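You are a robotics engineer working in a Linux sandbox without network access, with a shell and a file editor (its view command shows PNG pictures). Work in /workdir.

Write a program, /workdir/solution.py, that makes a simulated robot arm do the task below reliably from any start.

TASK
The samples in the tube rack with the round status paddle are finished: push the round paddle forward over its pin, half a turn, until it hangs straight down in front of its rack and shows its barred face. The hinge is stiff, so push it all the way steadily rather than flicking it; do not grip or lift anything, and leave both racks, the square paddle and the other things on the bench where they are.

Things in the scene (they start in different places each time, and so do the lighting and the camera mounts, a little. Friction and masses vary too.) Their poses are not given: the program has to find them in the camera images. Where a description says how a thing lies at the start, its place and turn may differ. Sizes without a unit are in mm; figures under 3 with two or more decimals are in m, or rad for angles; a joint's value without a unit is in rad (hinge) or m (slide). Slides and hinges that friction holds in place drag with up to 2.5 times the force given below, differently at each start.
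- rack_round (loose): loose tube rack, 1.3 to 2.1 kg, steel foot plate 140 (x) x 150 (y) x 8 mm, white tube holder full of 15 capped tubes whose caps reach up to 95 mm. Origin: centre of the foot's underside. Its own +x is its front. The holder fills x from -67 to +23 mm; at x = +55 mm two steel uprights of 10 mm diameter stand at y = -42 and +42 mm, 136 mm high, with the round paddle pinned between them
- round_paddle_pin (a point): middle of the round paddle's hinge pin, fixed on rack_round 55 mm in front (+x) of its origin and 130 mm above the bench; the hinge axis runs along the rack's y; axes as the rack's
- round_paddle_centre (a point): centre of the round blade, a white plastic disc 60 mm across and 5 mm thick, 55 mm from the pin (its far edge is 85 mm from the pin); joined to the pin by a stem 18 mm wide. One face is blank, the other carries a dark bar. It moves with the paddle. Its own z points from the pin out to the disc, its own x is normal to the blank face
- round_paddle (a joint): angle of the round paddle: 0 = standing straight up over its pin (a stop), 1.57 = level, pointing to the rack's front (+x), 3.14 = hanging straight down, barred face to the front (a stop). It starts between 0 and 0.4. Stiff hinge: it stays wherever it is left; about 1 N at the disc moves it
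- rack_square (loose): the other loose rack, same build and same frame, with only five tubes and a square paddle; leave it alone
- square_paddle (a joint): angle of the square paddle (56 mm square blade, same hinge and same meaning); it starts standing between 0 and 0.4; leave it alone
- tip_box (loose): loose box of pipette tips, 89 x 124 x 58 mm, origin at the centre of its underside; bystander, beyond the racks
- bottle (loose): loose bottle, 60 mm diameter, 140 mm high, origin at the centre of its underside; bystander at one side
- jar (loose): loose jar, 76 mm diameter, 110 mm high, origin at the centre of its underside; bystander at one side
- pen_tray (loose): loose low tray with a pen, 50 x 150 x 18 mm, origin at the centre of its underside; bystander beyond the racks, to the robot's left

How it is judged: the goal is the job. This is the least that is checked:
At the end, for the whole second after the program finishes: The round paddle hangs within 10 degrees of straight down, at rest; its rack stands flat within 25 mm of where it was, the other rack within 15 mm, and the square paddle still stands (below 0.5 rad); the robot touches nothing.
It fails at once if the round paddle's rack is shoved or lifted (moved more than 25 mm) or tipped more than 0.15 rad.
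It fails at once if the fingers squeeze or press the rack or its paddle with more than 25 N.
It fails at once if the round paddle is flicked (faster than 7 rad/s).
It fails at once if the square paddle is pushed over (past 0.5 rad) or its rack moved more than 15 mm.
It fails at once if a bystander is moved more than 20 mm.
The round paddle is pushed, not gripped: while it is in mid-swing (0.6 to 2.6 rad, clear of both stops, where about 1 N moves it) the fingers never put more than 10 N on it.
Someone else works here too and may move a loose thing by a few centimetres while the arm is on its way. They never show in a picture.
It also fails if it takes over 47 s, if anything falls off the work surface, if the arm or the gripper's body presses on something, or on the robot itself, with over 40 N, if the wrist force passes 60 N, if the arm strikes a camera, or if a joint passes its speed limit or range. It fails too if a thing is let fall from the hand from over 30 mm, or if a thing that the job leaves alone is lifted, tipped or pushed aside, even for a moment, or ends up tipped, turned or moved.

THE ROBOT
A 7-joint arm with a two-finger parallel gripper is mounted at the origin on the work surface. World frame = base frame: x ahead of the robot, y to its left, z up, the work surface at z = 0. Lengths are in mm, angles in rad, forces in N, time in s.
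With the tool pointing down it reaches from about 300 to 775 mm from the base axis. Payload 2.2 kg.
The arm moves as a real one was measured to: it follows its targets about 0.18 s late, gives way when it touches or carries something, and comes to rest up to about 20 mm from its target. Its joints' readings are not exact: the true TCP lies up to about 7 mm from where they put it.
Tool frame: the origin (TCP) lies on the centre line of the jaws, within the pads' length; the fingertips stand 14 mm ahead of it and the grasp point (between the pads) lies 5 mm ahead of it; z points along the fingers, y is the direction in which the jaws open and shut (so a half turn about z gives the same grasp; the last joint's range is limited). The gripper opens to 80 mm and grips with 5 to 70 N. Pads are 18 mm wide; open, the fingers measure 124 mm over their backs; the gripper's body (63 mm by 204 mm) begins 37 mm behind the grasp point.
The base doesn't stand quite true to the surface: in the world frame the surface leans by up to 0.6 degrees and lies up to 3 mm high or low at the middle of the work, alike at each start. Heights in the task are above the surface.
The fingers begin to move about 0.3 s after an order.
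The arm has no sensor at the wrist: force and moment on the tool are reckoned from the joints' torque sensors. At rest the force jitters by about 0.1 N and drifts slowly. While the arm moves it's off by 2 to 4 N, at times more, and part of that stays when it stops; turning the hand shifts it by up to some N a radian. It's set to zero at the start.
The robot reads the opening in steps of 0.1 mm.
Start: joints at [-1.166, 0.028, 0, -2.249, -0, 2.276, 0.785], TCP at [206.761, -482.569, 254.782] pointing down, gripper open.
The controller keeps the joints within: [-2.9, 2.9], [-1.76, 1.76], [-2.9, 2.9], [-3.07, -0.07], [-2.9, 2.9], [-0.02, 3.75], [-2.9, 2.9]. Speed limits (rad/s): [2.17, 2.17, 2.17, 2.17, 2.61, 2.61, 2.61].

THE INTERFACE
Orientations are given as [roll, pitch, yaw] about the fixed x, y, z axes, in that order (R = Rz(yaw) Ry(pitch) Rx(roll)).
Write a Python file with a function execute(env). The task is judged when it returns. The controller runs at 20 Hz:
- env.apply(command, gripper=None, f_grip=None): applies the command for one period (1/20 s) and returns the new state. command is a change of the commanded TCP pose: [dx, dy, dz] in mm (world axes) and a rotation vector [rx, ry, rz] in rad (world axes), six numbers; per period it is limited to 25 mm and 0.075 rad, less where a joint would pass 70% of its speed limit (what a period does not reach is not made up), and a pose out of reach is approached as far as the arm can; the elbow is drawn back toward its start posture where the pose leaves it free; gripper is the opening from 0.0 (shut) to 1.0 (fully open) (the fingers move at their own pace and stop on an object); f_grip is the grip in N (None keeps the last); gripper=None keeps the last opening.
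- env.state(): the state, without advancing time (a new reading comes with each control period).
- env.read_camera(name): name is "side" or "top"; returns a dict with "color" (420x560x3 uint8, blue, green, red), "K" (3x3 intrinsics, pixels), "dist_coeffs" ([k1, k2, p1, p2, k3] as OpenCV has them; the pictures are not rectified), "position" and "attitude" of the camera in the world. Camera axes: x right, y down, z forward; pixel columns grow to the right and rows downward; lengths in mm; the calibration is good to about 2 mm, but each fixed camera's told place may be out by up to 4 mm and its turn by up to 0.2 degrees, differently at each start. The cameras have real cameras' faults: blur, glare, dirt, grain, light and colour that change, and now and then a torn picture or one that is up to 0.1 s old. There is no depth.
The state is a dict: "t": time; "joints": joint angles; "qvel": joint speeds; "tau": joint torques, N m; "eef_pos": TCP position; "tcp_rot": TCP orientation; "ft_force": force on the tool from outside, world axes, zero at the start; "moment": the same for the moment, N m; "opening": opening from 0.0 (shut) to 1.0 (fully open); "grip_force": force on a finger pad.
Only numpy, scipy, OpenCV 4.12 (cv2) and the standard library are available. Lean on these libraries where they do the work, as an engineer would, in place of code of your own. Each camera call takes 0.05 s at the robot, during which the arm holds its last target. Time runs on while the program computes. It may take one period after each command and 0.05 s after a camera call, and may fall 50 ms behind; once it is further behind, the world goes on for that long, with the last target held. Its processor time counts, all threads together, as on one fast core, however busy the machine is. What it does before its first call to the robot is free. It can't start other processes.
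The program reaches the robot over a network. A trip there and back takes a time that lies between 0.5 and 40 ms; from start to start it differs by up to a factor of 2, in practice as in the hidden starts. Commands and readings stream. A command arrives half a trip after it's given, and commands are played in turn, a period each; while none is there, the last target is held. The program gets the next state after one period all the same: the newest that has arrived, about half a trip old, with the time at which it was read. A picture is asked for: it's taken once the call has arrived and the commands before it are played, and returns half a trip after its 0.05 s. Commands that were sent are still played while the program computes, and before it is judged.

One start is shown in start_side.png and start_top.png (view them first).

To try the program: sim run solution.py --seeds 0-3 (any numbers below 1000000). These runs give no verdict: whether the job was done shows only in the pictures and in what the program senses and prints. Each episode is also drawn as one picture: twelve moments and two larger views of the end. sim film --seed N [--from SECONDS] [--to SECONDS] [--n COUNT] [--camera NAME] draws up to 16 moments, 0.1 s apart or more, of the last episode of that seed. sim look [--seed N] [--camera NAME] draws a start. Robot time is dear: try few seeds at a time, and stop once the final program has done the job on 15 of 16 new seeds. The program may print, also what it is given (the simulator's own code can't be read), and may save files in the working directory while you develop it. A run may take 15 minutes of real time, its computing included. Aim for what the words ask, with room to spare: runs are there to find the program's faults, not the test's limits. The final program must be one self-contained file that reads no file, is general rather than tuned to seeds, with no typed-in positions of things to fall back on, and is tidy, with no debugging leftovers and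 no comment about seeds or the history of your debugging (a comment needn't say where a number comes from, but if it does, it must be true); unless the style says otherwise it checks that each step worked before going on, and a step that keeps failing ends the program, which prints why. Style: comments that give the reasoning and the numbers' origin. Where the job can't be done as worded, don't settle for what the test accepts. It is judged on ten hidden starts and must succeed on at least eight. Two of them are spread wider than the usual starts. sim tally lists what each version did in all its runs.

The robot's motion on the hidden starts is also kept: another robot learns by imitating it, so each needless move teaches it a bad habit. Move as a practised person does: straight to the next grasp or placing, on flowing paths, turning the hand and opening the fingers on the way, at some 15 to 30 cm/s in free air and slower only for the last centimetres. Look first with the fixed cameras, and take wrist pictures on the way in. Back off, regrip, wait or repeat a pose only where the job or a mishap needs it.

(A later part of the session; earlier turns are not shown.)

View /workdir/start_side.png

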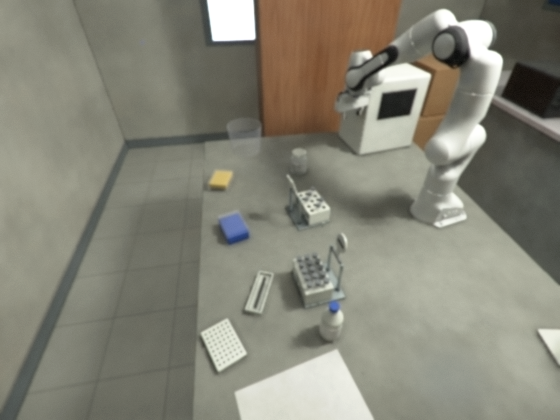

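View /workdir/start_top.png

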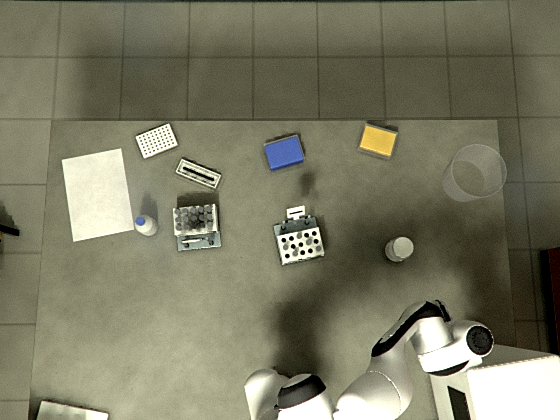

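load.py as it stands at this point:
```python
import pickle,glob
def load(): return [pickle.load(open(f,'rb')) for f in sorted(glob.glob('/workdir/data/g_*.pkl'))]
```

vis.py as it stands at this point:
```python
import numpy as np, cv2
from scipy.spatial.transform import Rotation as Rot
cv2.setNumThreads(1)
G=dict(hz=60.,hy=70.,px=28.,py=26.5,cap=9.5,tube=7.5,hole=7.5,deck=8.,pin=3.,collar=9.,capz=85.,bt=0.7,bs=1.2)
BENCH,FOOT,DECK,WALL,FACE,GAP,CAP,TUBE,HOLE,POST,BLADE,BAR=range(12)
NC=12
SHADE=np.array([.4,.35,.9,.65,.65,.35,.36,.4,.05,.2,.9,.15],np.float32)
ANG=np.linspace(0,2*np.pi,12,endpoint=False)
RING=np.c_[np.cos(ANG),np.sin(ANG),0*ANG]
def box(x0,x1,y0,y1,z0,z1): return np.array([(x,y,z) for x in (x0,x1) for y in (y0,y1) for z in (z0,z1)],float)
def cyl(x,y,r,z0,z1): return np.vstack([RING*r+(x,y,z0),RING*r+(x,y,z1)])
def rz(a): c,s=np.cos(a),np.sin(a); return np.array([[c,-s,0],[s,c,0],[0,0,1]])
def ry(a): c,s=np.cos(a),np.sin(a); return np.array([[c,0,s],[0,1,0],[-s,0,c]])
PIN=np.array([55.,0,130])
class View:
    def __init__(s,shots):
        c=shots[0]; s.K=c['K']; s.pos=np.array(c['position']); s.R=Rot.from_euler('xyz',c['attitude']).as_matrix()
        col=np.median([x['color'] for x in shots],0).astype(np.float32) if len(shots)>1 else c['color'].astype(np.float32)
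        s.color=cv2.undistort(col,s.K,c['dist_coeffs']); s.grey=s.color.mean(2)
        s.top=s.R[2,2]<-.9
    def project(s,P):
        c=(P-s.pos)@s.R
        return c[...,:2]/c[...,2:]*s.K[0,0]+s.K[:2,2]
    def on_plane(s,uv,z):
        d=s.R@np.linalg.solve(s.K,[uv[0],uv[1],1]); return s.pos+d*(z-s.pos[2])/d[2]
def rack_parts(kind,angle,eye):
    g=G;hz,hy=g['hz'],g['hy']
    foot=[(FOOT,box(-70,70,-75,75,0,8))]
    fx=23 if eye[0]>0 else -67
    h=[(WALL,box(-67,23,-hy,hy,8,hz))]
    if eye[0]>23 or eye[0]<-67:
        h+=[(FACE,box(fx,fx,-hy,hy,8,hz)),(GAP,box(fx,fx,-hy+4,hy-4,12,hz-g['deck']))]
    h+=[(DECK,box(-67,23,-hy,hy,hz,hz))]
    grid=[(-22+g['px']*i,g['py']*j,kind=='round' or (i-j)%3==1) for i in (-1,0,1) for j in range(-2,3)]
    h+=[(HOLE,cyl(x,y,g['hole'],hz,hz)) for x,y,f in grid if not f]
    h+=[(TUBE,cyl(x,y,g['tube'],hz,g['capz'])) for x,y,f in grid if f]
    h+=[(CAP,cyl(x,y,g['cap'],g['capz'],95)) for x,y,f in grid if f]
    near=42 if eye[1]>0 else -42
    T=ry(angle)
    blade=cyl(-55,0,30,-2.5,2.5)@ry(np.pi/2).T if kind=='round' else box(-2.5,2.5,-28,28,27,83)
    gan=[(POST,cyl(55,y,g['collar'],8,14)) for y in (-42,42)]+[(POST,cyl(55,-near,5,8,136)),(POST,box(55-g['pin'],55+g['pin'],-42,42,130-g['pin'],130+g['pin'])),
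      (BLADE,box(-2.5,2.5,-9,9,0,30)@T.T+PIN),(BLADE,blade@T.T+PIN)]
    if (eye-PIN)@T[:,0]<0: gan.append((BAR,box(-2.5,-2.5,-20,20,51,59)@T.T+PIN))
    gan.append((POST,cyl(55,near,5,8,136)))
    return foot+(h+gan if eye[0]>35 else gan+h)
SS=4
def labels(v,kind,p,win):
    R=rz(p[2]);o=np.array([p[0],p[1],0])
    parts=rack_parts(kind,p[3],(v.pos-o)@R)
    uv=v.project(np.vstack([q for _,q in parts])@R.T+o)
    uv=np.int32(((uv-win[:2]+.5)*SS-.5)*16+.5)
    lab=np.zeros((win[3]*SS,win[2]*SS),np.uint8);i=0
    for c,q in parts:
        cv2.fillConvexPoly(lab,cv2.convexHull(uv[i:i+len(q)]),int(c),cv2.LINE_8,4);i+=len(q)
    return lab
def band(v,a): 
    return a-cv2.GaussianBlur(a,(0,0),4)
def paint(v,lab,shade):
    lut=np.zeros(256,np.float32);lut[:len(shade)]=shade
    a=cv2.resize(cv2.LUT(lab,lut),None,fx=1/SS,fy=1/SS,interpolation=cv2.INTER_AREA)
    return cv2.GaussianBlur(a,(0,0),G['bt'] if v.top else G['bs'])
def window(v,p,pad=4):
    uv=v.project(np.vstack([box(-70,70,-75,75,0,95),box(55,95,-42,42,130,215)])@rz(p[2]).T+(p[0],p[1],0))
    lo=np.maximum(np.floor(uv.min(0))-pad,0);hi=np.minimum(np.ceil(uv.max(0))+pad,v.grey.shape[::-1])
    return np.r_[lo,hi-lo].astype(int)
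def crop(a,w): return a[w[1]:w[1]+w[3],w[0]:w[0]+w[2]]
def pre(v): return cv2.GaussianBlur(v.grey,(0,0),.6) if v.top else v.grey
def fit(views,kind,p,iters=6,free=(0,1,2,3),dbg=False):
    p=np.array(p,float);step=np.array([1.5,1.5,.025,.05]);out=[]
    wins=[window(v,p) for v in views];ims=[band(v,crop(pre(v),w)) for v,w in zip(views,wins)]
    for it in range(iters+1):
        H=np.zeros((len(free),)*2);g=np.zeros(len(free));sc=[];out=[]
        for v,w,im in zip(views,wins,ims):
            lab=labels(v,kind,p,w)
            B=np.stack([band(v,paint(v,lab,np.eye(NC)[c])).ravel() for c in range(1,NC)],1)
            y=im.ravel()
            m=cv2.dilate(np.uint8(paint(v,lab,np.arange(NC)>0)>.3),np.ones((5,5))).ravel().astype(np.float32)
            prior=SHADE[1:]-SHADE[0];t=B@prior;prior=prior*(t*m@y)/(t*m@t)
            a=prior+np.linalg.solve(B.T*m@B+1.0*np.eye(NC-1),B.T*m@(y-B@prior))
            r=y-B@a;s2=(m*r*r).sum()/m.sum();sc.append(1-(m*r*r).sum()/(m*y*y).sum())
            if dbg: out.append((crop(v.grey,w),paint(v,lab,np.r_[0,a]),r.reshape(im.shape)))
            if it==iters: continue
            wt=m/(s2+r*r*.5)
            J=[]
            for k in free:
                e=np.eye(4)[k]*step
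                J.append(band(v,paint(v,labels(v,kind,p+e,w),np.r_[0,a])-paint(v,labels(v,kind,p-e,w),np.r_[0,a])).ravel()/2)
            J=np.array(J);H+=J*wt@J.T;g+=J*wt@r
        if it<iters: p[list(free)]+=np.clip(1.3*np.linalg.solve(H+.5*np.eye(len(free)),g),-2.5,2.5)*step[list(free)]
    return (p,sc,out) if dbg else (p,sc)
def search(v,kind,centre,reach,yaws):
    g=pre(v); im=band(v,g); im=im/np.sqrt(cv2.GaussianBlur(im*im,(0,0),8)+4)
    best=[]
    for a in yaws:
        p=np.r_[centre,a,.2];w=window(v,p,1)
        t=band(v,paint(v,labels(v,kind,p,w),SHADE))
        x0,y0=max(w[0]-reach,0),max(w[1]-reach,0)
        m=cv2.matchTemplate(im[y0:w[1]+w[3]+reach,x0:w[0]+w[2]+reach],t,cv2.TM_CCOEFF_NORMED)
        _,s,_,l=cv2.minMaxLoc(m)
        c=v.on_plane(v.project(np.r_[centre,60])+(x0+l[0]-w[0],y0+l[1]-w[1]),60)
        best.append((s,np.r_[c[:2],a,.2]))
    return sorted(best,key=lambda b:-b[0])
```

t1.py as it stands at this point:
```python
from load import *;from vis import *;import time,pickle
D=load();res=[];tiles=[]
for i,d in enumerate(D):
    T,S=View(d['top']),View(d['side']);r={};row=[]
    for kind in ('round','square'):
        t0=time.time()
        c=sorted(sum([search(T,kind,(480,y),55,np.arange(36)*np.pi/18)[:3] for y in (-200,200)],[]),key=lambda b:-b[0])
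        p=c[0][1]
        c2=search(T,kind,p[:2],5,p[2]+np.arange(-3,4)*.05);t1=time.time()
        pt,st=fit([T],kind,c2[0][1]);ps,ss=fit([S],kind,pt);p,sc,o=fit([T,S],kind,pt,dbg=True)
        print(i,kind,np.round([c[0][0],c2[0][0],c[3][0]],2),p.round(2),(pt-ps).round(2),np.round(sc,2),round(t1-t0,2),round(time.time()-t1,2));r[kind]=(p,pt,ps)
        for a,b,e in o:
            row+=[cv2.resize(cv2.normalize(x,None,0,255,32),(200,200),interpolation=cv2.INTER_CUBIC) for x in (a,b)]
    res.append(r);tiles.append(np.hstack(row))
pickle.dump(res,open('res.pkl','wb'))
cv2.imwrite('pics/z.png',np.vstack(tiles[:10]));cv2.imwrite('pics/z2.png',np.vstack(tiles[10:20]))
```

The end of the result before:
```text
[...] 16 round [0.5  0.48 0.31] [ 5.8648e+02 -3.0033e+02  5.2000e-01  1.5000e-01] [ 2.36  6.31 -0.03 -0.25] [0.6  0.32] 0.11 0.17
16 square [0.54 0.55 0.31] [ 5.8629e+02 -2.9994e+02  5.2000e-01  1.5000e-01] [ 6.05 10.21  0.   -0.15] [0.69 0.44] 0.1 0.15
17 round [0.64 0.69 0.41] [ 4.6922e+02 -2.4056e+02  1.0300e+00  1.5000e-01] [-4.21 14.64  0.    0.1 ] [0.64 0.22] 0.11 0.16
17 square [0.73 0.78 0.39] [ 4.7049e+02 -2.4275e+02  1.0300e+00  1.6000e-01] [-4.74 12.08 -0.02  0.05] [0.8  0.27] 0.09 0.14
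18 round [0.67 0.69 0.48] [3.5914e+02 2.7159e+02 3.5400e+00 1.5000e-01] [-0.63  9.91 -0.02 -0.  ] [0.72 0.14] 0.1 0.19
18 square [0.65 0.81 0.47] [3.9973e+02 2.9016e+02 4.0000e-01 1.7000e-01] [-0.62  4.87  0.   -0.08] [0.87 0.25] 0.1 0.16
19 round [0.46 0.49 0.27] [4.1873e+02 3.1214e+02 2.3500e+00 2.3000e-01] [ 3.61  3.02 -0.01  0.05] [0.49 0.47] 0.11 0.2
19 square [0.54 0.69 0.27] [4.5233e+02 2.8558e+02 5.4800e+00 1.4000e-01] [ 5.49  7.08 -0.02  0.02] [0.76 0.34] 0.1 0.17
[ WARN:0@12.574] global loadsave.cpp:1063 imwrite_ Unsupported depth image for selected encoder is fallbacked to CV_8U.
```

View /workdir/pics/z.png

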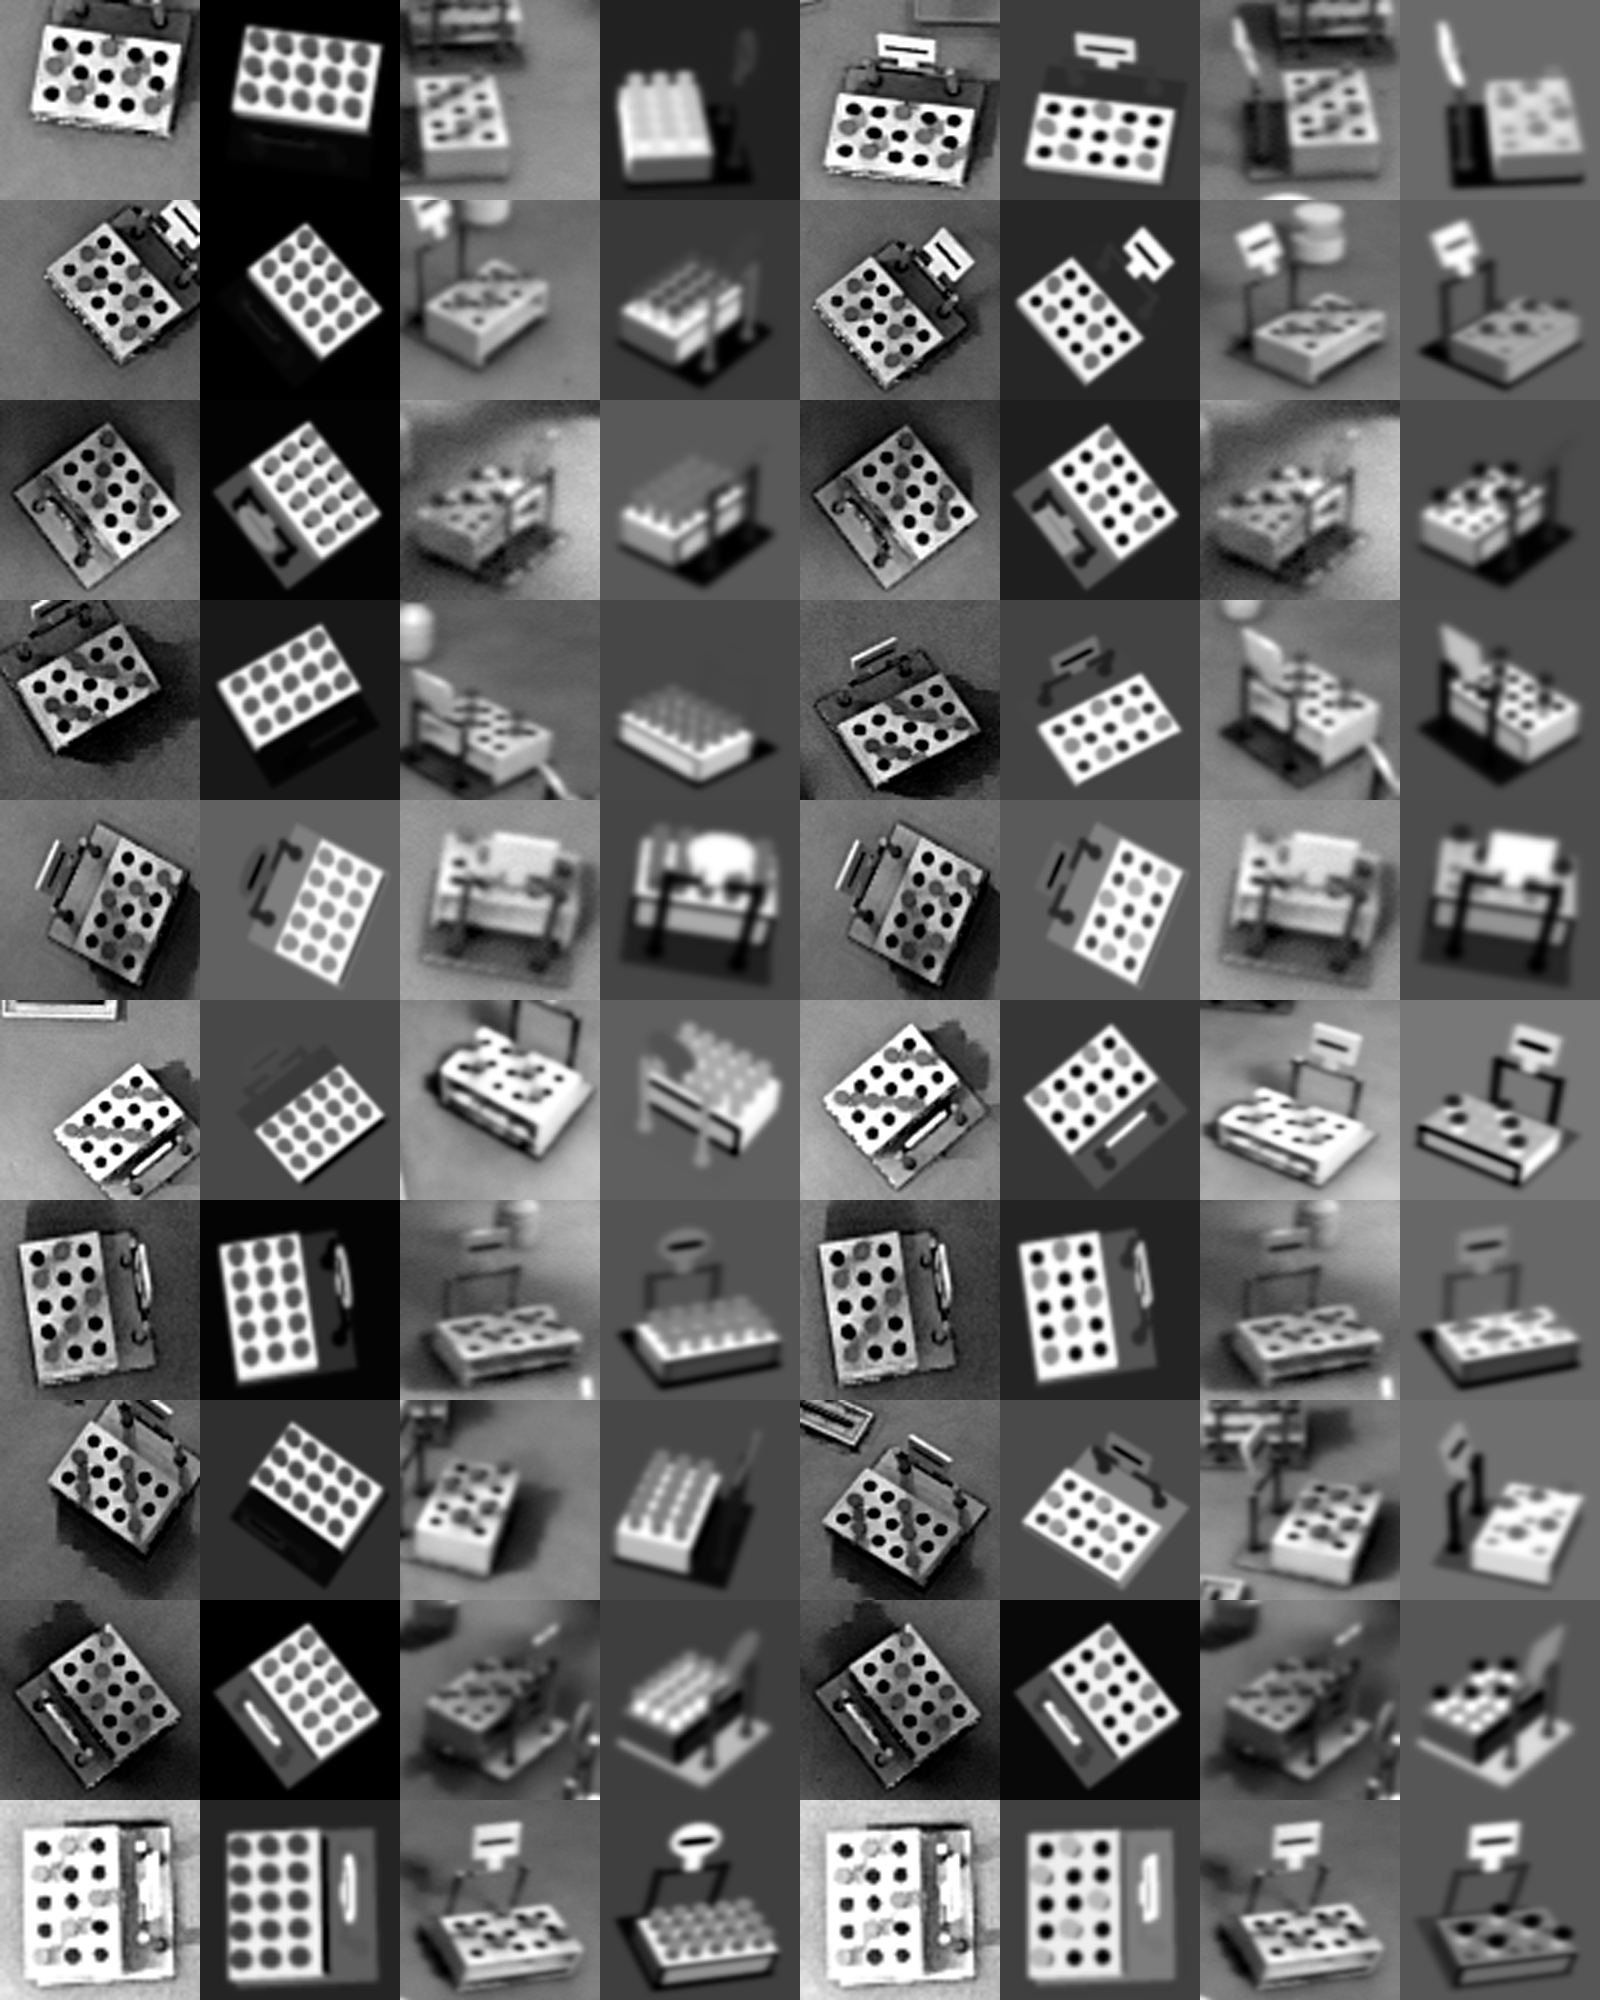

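```bash
cd /workdir; python3 - <<'E'
s=open('vis.py').read()
s=s.replace("def search(v,kind,centre,reach,yaws):","def search(v,kind,centre,reach,yaws,avoid=None):")
s=s.replace("    best=[]\n","    best=[]\n    if avoid is not None: cv2.fillConvexPoly(im,cv2.convexHull(np.int32(v.project(box(-70,70,-75,75,0,95)@rz(avoid[2]).T+(avoid[0],avoid[1],0)))),0)\n")
s+='''
def slide(v,kind,p,reach=5):
    im=band(v,pre(v));w=window(v,p,1);t=band(v,paint(v,labels(v,kind,p,w),SHADE))
    m=cv2.matchTemplate(im[w[1]-reach:w[1]+w[3]+reach,w[0]-reach:w[0]+w[2]+reach],t,cv2.TM_CCOEFF_NORMED)
    _,s,_,l=cv2.minMaxLoc(m)
    return np.r_[v.on_plane(v.project(np.r_[p[:2],60])+np.array(l)-reach,60)[:2],p[2:]]
def flip(p): return np.r_[p[:2]+(rz(p[2])@[-44,0,0])[:2],p[2]+np.pi,p[3]]
'''
open('vis.py','w').write(s)
E
cat > t1.py <<'E'
from load import *;from vis import *;import time,pickle
np.set_printoptions(suppress=True,linewidth=200)
D=load();res=[];tiles=[]
for i,d in enumerate(D):
    T,S=View(d['top']),View(d['side']);r={};row=[];av=None
    for kind in ('square','round'):
        c=sorted(sum([search(T,kind,(480,y),55,np.arange(36)*np.pi/18,av)[:3] for y in (-200,200)],[]),key=lambda b:-b[0])
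        h=[]
        for p in (c[0][1],flip(c[0][1])):
            c2=search(T,kind,p[:2],2,p[2]+np.arange(-3,4)*.05)
            pt,st,o1=fit([T],kind,c2[0][1],dbg=True);ps,ss,o2=fit([S],kind,slide(S,kind,pt),dbg=True);h.append((st[0]+ss[0],pt,ps,st+ss,o1+o2))
        h.sort(key=lambda a:-a[0]);_,pt,ps,sc,o=h[0];av=pt
        print(i,kind,np.round([c[0][0],c[3][0]],2),pt.round(2),(pt-ps).round(2),np.round(sc,2),np.round(h[1][3],2));r[kind]=(pt,ps)
        for a,b,e in o:
            row+=[cv2.resize(cv2.normalize(x,None,0,255,32),(200,200),interpolation=cv2.INTER_CUBIC) for x in (a,b)]
    res.append(r);tiles.append(np.hstack(row))
pickle.dump(res,open('res.pkl','wb'))
cv2.imwrite('pics/z.png',np.vstack(tiles[:10]));cv2.imwrite('pics/z2.png',np.vstack(tiles[10:20]))
E
export OMP_NUM_THREADS=1; python3 t1.py
```

View /workdir/pics/z2.png

```text
0 square [0.67 0.28] [583.87 109.69   6.11   0.18] [ 0.75 19.17 -0.01 -0.05] [0.86 0.7 ] [0.68 0.34]
0 round [0.3  0.24] [ 495.44 -106.3     7.68    0.29] [ 1.8  27.19 -0.02 -0.09] [0.5  0.55] [0.54 0.28]
1 square [0.67 0.3 ] [ 572.56 -132.25    5.39    0.37] [ 5.62  5.77 -0.01  0.08] [0.86 0.72] [0.7  0.36]
1 round [0.32 0.23] [524.4  216.89   5.44   0.12] [3.08 1.58 0.01 0.11] [0.42 0.44] [0.4 0.4]
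2 square [0.67 0.31] [ 510.84 -242.88    2.23    0.41] [-6.55 -1.22  0.01  0.18] [0.81 0.52] [0.67 0.26]
2 round [0.36 0.2 ] [521.35 217.12   5.68   0.19] [ 1.25  5.54 -0.03 -0.01] [0.61 0.53] [0.57 0.44]
3 square [0.64 0.26] [544.84 -73.26   0.55   0.18] [ 1.83  2.2  -0.01 -0.01] [0.8  0.68] [0.69 0.19]
3 round [0.28 0.2 ] [528.38 173.45   6.39   0.14] [22.42 -5.44 -0.08  0.19] [0.18 0.17] [0.17 0.14]
4 square [0.58 0.47] [400.07 208.95   1.15   0.19] [ 4.75  2.06  0.   -0.01] [0.73 0.53] [0.66 0.25]
4 round [0.51 0.21] [ 555.52 -256.99    0.88    0.23] [ 6.47  1.5  -0.   -0.03] [0.47 0.6 ] [0.49 0.3 ]
5 square [0.68 0.29] [514.16 185.8    3.84   0.12] [3.36 9.23 0.   0.12] [0.78 0.56] [0.58 0.31]
5 round [0.32 0.27] [ 459.05 -249.4     1.16    0.2 ] [-2.87 -2.62 -0.02 -0.07] [0.49 0.54] [0.58 0.31]
6 square [0.67 0.34] [538.37 -55.19   4.88   0.04] [3.2  5.71 0.   0.15] [0.85 0.64] [0.71 0.3 ]
6 round [0.38 0.19] [466.63 251.84   6.02   0.21] [ 2.93  4.99 -0.   -0.02] [0.53 0.28] [0.47 0.3 ]
7 square [0.52 0.26] [543.18 133.78   5.7    0.2 ] [ 2.5   8.42 -0.02 -0.  ] [0.75 0.54] [0.65 0.34]
7 round [0.29 0.27] [565.14 -65.     1.35   0.17] [-3.19 -1.14 -0.    0.04] [0.2  0.22] [0.24 0.15]
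8 square [0.71 0.3 ] [ 509.78 -133.74    2.24    0.17] [ 7.01 14.57  0.01  0.04] [0.84 0.47] [0.72 0.25]
8 round [0.29 0.19] [656.58 272.92   2.83   0.17] [ -8.89 -13.53  -0.     0.2 ] [0.21 0.21] [0.21 0.21]
9 square [0.66 0.33] [435.5  271.92   4.73   0.32] [ 7.48  6.17 -0.02  0.17] [0.71 0.71] [0.64 0.39]
9 round [0.31 0.22] [ 582.53 -214.23    3.77    0.39] [ 1.27 -7.16  0.01  0.06] [0.53 0.77] [0.53 0.67]
10 square [0.71 0.42] [528.97  98.56   2.09   0.25] [ 4.54 14.32 -0.01  0.01] [0.83 0.52] [0.76 0.2 ]
10 round [0.43 0.2 ] [ 541.23 -267.02    3.53    0.29] [ 1.89 13.54  0.02 -0.05] [0.49 0.49] [0.45 0.35]
11 square [0.59 0.26] [ 545.64 -210.77    2.85    0.28] [-3.68 13.16  0.01  0.19] [0.86 0.62] [0.63 0.43]
11 round [0.31 0.19] [312.19 229.57   3.98   0.43] [15.35 25.14  0.09 -0.01] [0.33 0.14] [0.22 0.12]
12 square [0.59 0.4 ] [576.31 218.24   5.97   0.1 ] [11.27 12.57 -0.01  0.06] [0.77 0.75] [0.7  0.45]
12 round [0.45 0.21] [399.02 -68.27   2.82   0.17] [ 9.56  9.29 -0.01  0.18] [0.46 0.65] [0.45 0.63]
13 square [0.68 0.4 ] [ 428.52 -288.67    4.21    0.13] [ 1.22 -1.29  0.02  0.14] [0.84 0.77] [0.69 0.44]
13 round [0.45 0.23] [428.12 103.6    3.63   0.36] [ 2.67 -0.34 -0.01  0.12] [0.57 0.43] [0.56 0.43]
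14 square [0.66 0.29] [475.5  229.11   4.57   0.08] [ 0.42 13.15  0.01  0.15] [0.82 0.62] [0.73 0.4 ]
14 round [0.29 0.2 ] [ 625.4  -122.91    3.17    0.27] [ 11.85 -13.07  -0.08  -0.23] [0.2  0.58] [0.16 0.49]
15 square [0.72 0.25] [605.52 254.03   3.02   0.01] [ 0.86 10.27  0.01  0.13] [0.8  0.53] [0.59 0.34]
15 round [0.26 0.21] [ 584.55 -190.15    5.59    0.17] [ 4.5  -0.54 -0.14  0.01] [0.16 0.22] [0.13 0.15]
16 square [0.54 0.31] [ 586.59 -299.98    0.52    0.15] [ 5.91 11.05  0.01 -0.15] [0.68 0.61] [0.49 0.2 ]
16 round [0.31 0.18] [461.48 191.91   6.79   0.11] [-13.51  -3.88  -0.03   0.01] [0.17 0.26] [0.23 0.16]
17 square [0.73 0.39] [ 470.46 -242.61    1.03    0.16] [-4.34 13.32 -0.01  0.07] [0.8  0.59] [0.64 0.39]
17 round [0.41 0.19] [552.22 160.03   4.72   0.33] [-4.98 12.44  0.02  0.07] [0.44 0.51] [0.36 0.38]
18 square [0.65 0.47] [399.71 290.26   0.4    0.17] [ 2.62 13.45 -0.02 -0.  ] [0.87 0.53] [0.71 0.4 ]
18 round [0.51 0.25] [ 515.1  -164.66    1.68    0.21] [ 3.6  20.3   0.02  0.04] [0.6  0.35] [0.55 0.36]
19 square [0.54 0.27] [452.64 285.54   5.48   0.14] [ 5.53  7.29 -0.01  0.02] [0.76 0.63] [0.56 0.4 ]
19 round [0.27 0.2 ] [537.26 -43.13   1.96   0.2 ] [ 1.03  4.98 -0.07 -0.28] [0.31 0.28] [0.26 0.28]
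[ WARN:0@13.724] global loadsave.cpp:1063 imwrite_ Unsupported depth image for selected encoder is fallbacked to CV_8U.
```

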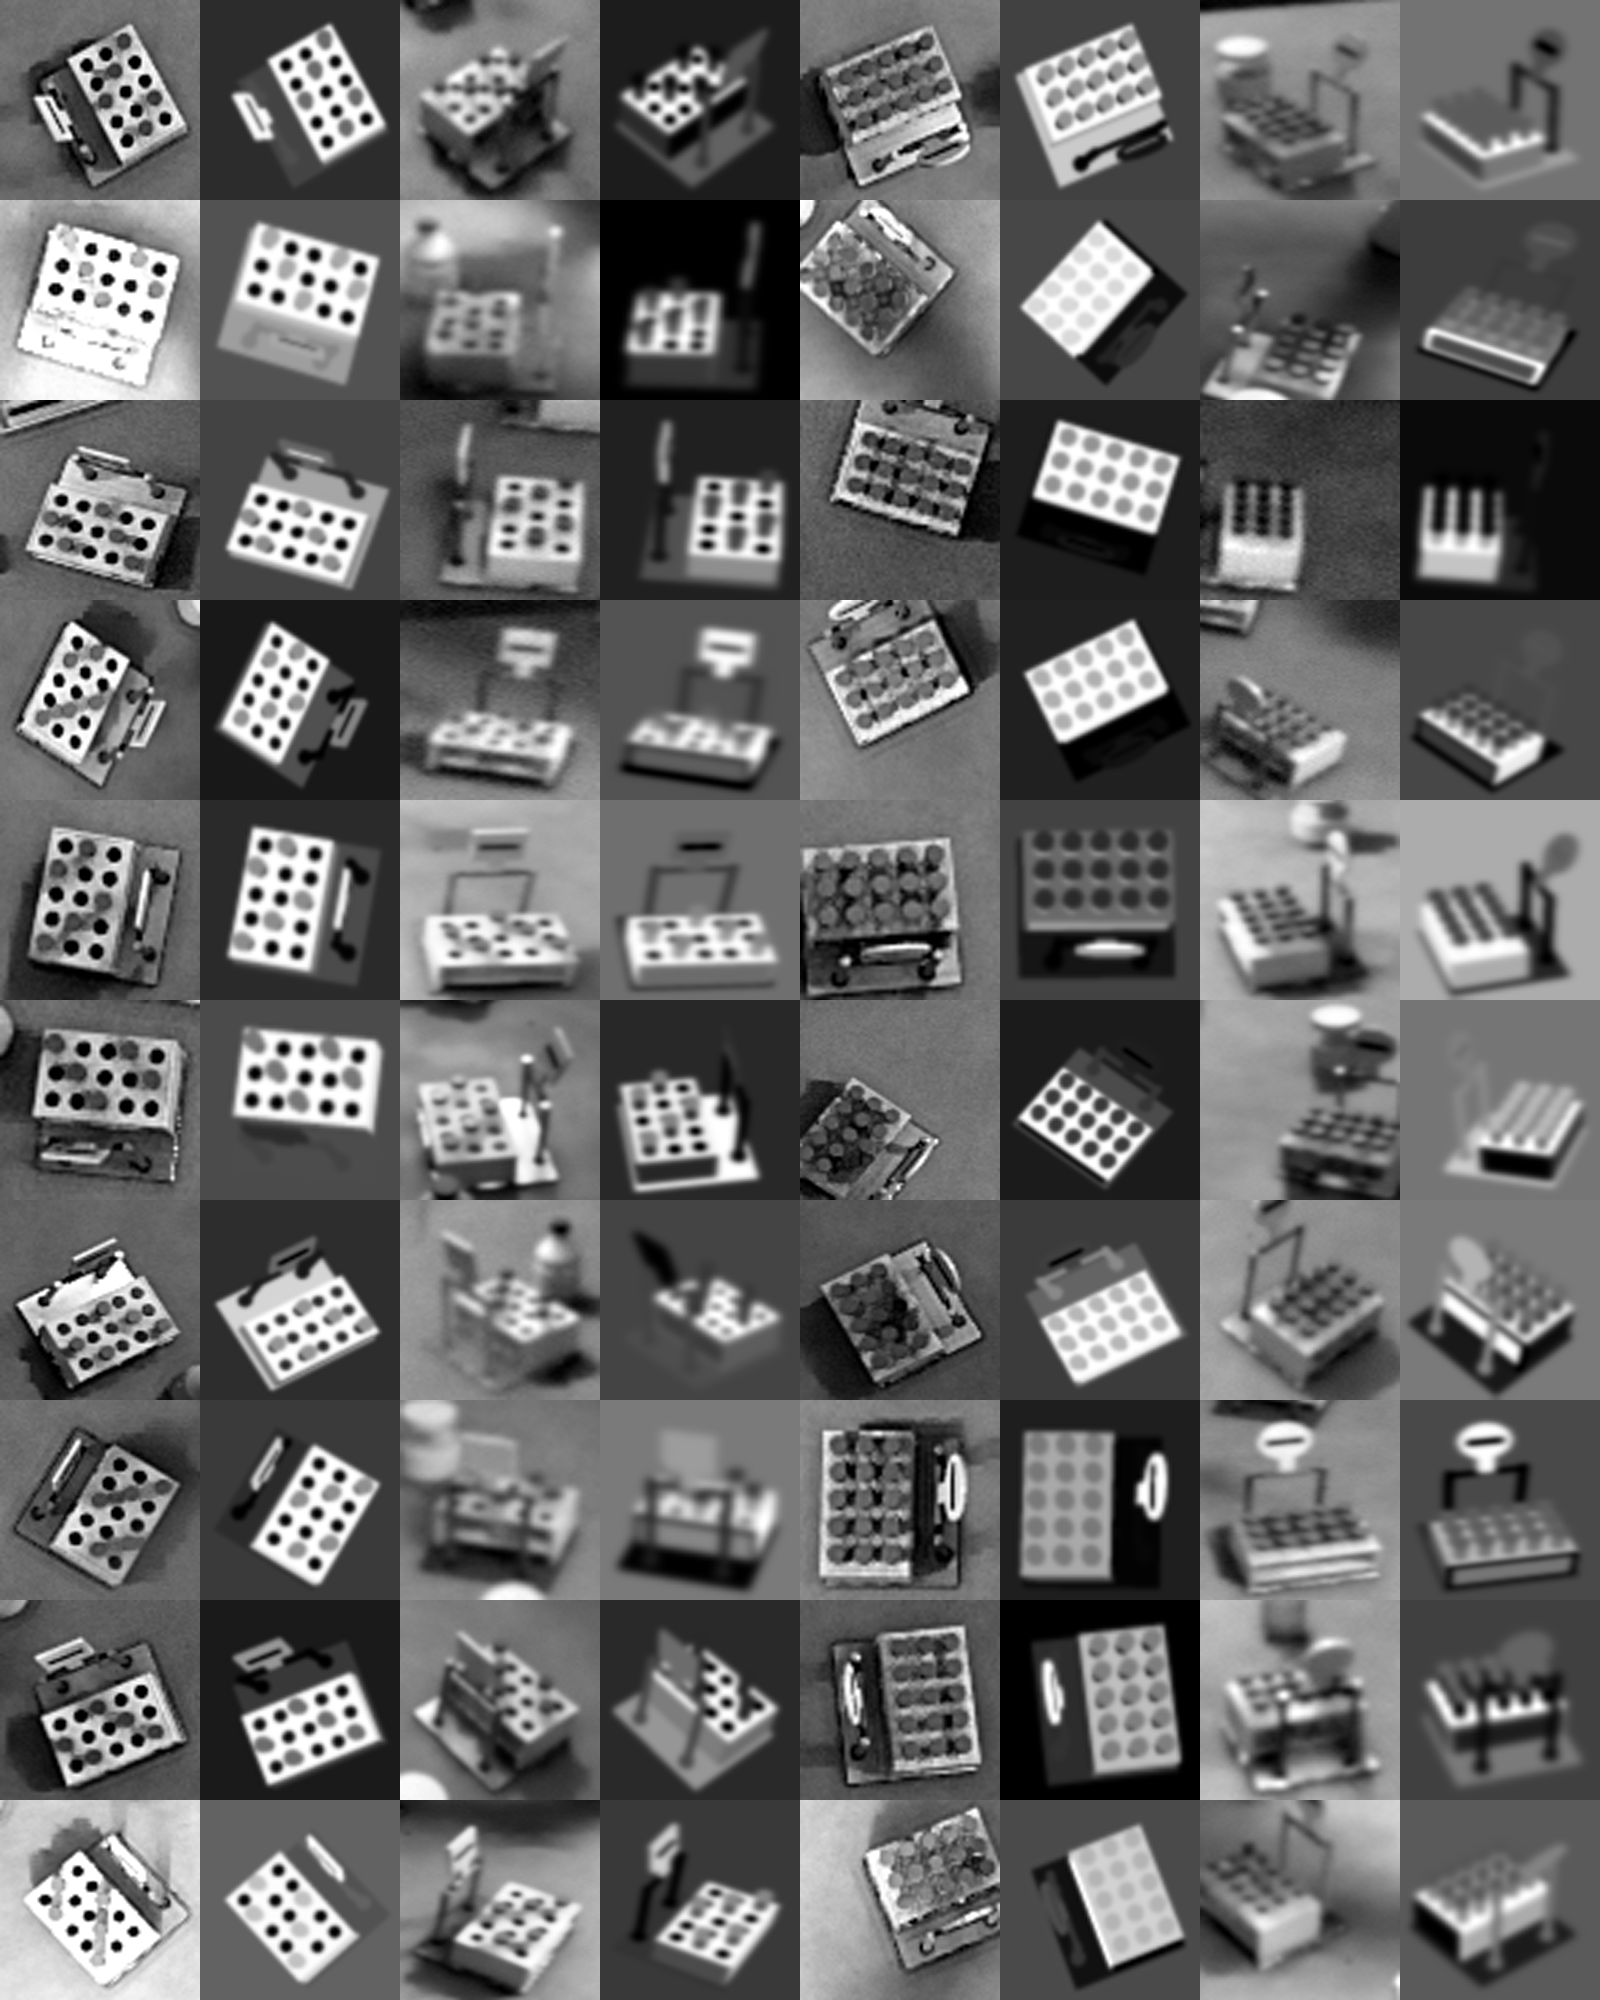

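```bash
cd /workdir; python3 - <<'E'
s=open('vis.py').read()
s=s.replace("BLADE,BAR=range(12)\nNC=12","BLADE,BAR,WELL,RIM=range(14)\nNC=14").replace(".2,.9,.15]",".2,.9,.15,.45,.3]")
s=s.replace("    grid=[","    if kind=='round': h+=[(WELL,box(-22-g['wx'],-22+g['wx'],-g['wy'],g['wy'],hz,hz))]\n    grid=[")
s=s.replace("bt=0.7","wx=33.,wy=58.,bar=20.,bw=4.,rim=3.,hp=4.,bt=0.7")
s=s.replace("-20,20,51,59","-g['bar'],g['bar'],55-g['bw'],55+g['bw']")
s=s.replace("foot=[(FOOT,box(-70,70,-75,75,0,8))]","foot=[(RIM,box(-70,70,-75,75,0,8)),(FOOT,box(-70,70,-75,75,8,8))]")
s=s.replace("out.append((crop(v.grey,w),paint(v,lab,np.r_[0,a]),r.reshape(im.shape)))","out.append((crop(v.grey,w),paint(v,lab,np.r_[0,a]),a/np.median(crop(v.grey,w))))")
open('vis.py','w').write(s)
E
cat > t2.py <<'E'
from load import *;from vis import *;import time,pickle
from multiprocessing import Pool
np.set_printoptions(suppress=True,linewidth=200)
D=load();res=pickle.load(open('res.pkl','rb'))
hand={1:(494,248,2.3),3:(444,162,.05),5:(454,-244,1.3),7:(546,-114,1.35),8:(428,114,-.65),11:(340,264,5.5),14:(606,-104,3.2),15:(534,-142,4.05),16:(458,192,5.2),19:(554,-80,3.55)}
V=[(View(d['top']),View(d['side'])) for d in D]
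for i in (12,13): hand[i]=flip(res[i]['round'][0])[:3]
P=[]
for i,(T,S) in enumerate(V):
    p=np.r_[hand[i],.2] if i in hand else res[i]['round'][0]
    c=search(T,'round',p[:2],3,p[2]+np.arange(-3,4)*.05);pt,st=fit([T],'round',c[0][1],10)
    off=res[i]['square'][1]-res[i]['square'][0];off[2:]=0
    ps,ss=fit([S],'round',pt+off,10);print(i,pt.round(2),(pt-ps+off).round(2),np.round(st+ss,2))
    P+=[[i,0,'round',pt],[i,1,'round',ps],[i,0,'square',res[i]['square'][0]],[i,1,'square',res[i]['square'][1]]]
def one(a):
    (i,c,k,p),g,n=a;G.update(g);return fit([V[i][c]],k,p,n)
with Pool(4) as pool:
  def ev(g,n=0): return pool.map(one,[(x,g,n) for x in P])
  def sc(g): return -np.mean([np.log(1-r[1][0]) for r in ev(g)])
  for rnd in range(4):
    for k in G:
        if k in('rim','hp'): continue
        st={'bt':.1,'bs':.1,'px':.4,'py':.3,'cap':.5,'tube':.6,'hole':.5,'pin':.5,'bw':.5}.get(k,1.5)
        b=sc(G)
        for sg in (1,-1):
            while True:
                g=dict(G);g[k]+=sg*st;s=sc(g)
                if s>b+1e-5 and g[k]>0: b=s;G[k]=g[k]
                else: break
    for x,r in zip(P,ev(G,3)): x[3]=r[0]
    print(b,{k:round(v,1) for k,v in G.items()},flush=True)
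pickle.dump((P,G),open('P.pkl','wb'))
for k in ('round','square'):
  for c in (0,1):
    A=np.array([fit([V[i][c]],k,p,0,dbg=True)[2][0][2] for i,cc,kk,p in P if kk==k and cc==c]);print(k,c,'\n',np.median(A,0).round(2),'\n',A.std(0).round(2))
E
export OMP_NUM_THREADS=1 OPENBLAS_NUM_THREADS=1; time python3 t2.py
```

```text
0 [ 494.68 -106.01    7.68    0.17] [ 0.46  8.33 -0.02 -0.21] [0.55 0.57]
1 [498.56 253.75   2.32   0.15] [ 1.67  1.74  0.02 -0.02] [0.49 0.52]
2 [521.19 216.67   5.69   0.18] [ 7.24  3.65 -0.04 -0.02] [0.71 0.63]
3 [447.99 164.09   0.11   0.35] [-2.61 -4.93 -0.02  0.03] [0.53 0.74]
4 [ 554.29 -256.22    0.88    0.23] [ 0.32  0.58 -0.01 -0.03] [0.6  0.61]
5 [ 459.22 -248.52    1.16    0.22] [ 0.67  8.09  0.   -0.23] [0.59 0.65]
6 [466.59 252.06   6.02   0.21] [ 1.68  2.23  0.   -0.04] [0.62 0.34]
7 [ 552.06 -114.26    1.3     0.21] [-1.97 -9.95  0.01  0.09] [0.54 0.46]
8 [428.86 115.63  -0.66   0.18] [ -3.99 -10.37  -0.01  -0.14] [0.62 0.55]
9 [ 582.3  -213.98    3.77    0.39] [ -6.16 -12.85   0.01   0.08] [0.63 0.77]
10 [ 540.58 -266.11    3.53    0.27] [-3.47 -0.29  0.03 -0.06] [0.56 0.52]
11 [345.26 269.64   5.56   0.24] [ 0.52 -2.43 -0.02  0.01] [0.64 0.27]
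12 [439.56 -82.27   5.97   0.22] [-2.77 -2.64  0.   -0.23] [0.51 0.73]
13 [465.91 123.77   6.77   0.12] [-1.52 -1.22 -0.   -0.09] [0.62 0.51]
14 [ 611.41 -107.26    3.24    0.24] [ -2.82 -10.47   0.01  -0.26] [0.51 0.59]
15 [ 536.53 -147.12    4.04    0.16] [-0.82  5.18  0.03  0.26] [0.48 0.36]
16 [463.33 196.18   5.23   0.34] [-1.29 -1.5  -0.02  0.14] [0.63 0.56]
17 [551.98 160.65   4.72   0.34] [ 0.92  2.35 -0.01  0.14] [0.5  0.55]
18 [ 514.68 -164.33    1.68    0.2 ] [ 1.21 11.19 -0.    0.04] [0.63 0.45]
19 [557.83 -84.03   3.55   0.24] [ -6.62 -12.94  -0.01   0.18] [0.55 0.64]
1.154070896567358 {'hz': 61.5, 'hy': 70.0, 'px': 27.2, 'py': 26.2, 'cap': 9.5, 'tube': 9.3, 'hole': 7.5, 'deck': 9.5, 'pin': 4.0, 'collar': 9.0, 'capz': 77.5, 'wx': 31.5, 'wy': 56.5, 'bar': 23.0, 'bw': 6.0, 'rim': 3.0, 'hp': 4.0, 'bt': 0.6, 'bs': 1.2}
1.178062525489807 {'hz': 63.0, 'hy': 70.0, 'px': 26.8, 'py': 26.2, 'cap': 9.0, 'tube': 9.9, 'hole': 7.5, 'deck': 9.5, 'pin': 4.0, 'collar': 9.0, 'capz': 77.5, 'wx': 31.5, 'wy': 56.5, 'bar': 23.0, 'bw': 6.5, 'rim': 3.0, 'hp': 4.0, 'bt': 0.6, 'bs': 1.2}
1.1938026395762615 {'hz': 63.0, 'hy': 70.0, 'px': 26.8, 'py': 25.9, 'cap': 9.0, 'tube': 9.9, 'hole': 7.5, 'deck': 14.0, 'pin': 4.0, 'collar': 9.0, 'capz': 77.5, 'wx': 31.5, 'wy': 55.0, 'bar': 23.0, 'bw': 6.5, 'rim': 3.0, 'hp': 4.0, 'bt': 0.6, 'bs': 1.2}
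1.195582714884575 {'hz': 63.0, 'hy': 70.0, 'px': 26.8, 'py': 25.9, 'cap': 9.0, 'tube': 9.9, 'hole': 7.5, 'deck': 14.0, 'pin': 4.0, 'collar': 9.0, 'capz': 77.5, 'wx': 31.5, 'wy': 55.0, 'bar': 23.0, 'bw': 6.0, 'rim': 3.0, 'hp': 4.0, 'bt': 0.6, 'bs': 1.2}
round 0 
 [ 0.34  1.    0.6   0.29  0.03  0.44  0.38 -0.43 -0.05  0.57 -0.02  0.33 -1.06] 
 [0.28 0.28 0.43 0.16 0.33 0.15 0.35 0.16 0.28 0.71 0.99 0.22 0.46]
round 1 
 [-0.09  0.49  0.14  0.02  0.01 -0.08  0.28 -0.23 -0.2   0.22 -0.22  0.01 -0.34] 
 [0.35 0.23 0.23 0.37 0.25 0.14 0.32 0.16 0.14 0.41 0.22 0.18 0.38]
square 0 
 [ 0.23  1.41  0.52  0.43  0.1   0.5   0.75 -0.39 -0.09  0.97 -0.45  0.1  -1.05] 
 [0.38 0.49 0.49 0.34 0.48 0.22 0.43 0.14 0.22 0.7  0.69 0.03 0.46]
square 1 
 [-0.04  0.71  0.19 -0.02  0.05 -0.03  0.41 -0.45 -0.18  0.25 -0.21  0.05 -0.16] 
 [0.32 0.22 0.26 0.25 0.23 0.15 0.1  0.14 0.12 0.38 0.17 0.02 0.35]

real	0m24.868s
user	1m14.421s
sys	0m0.594s
```

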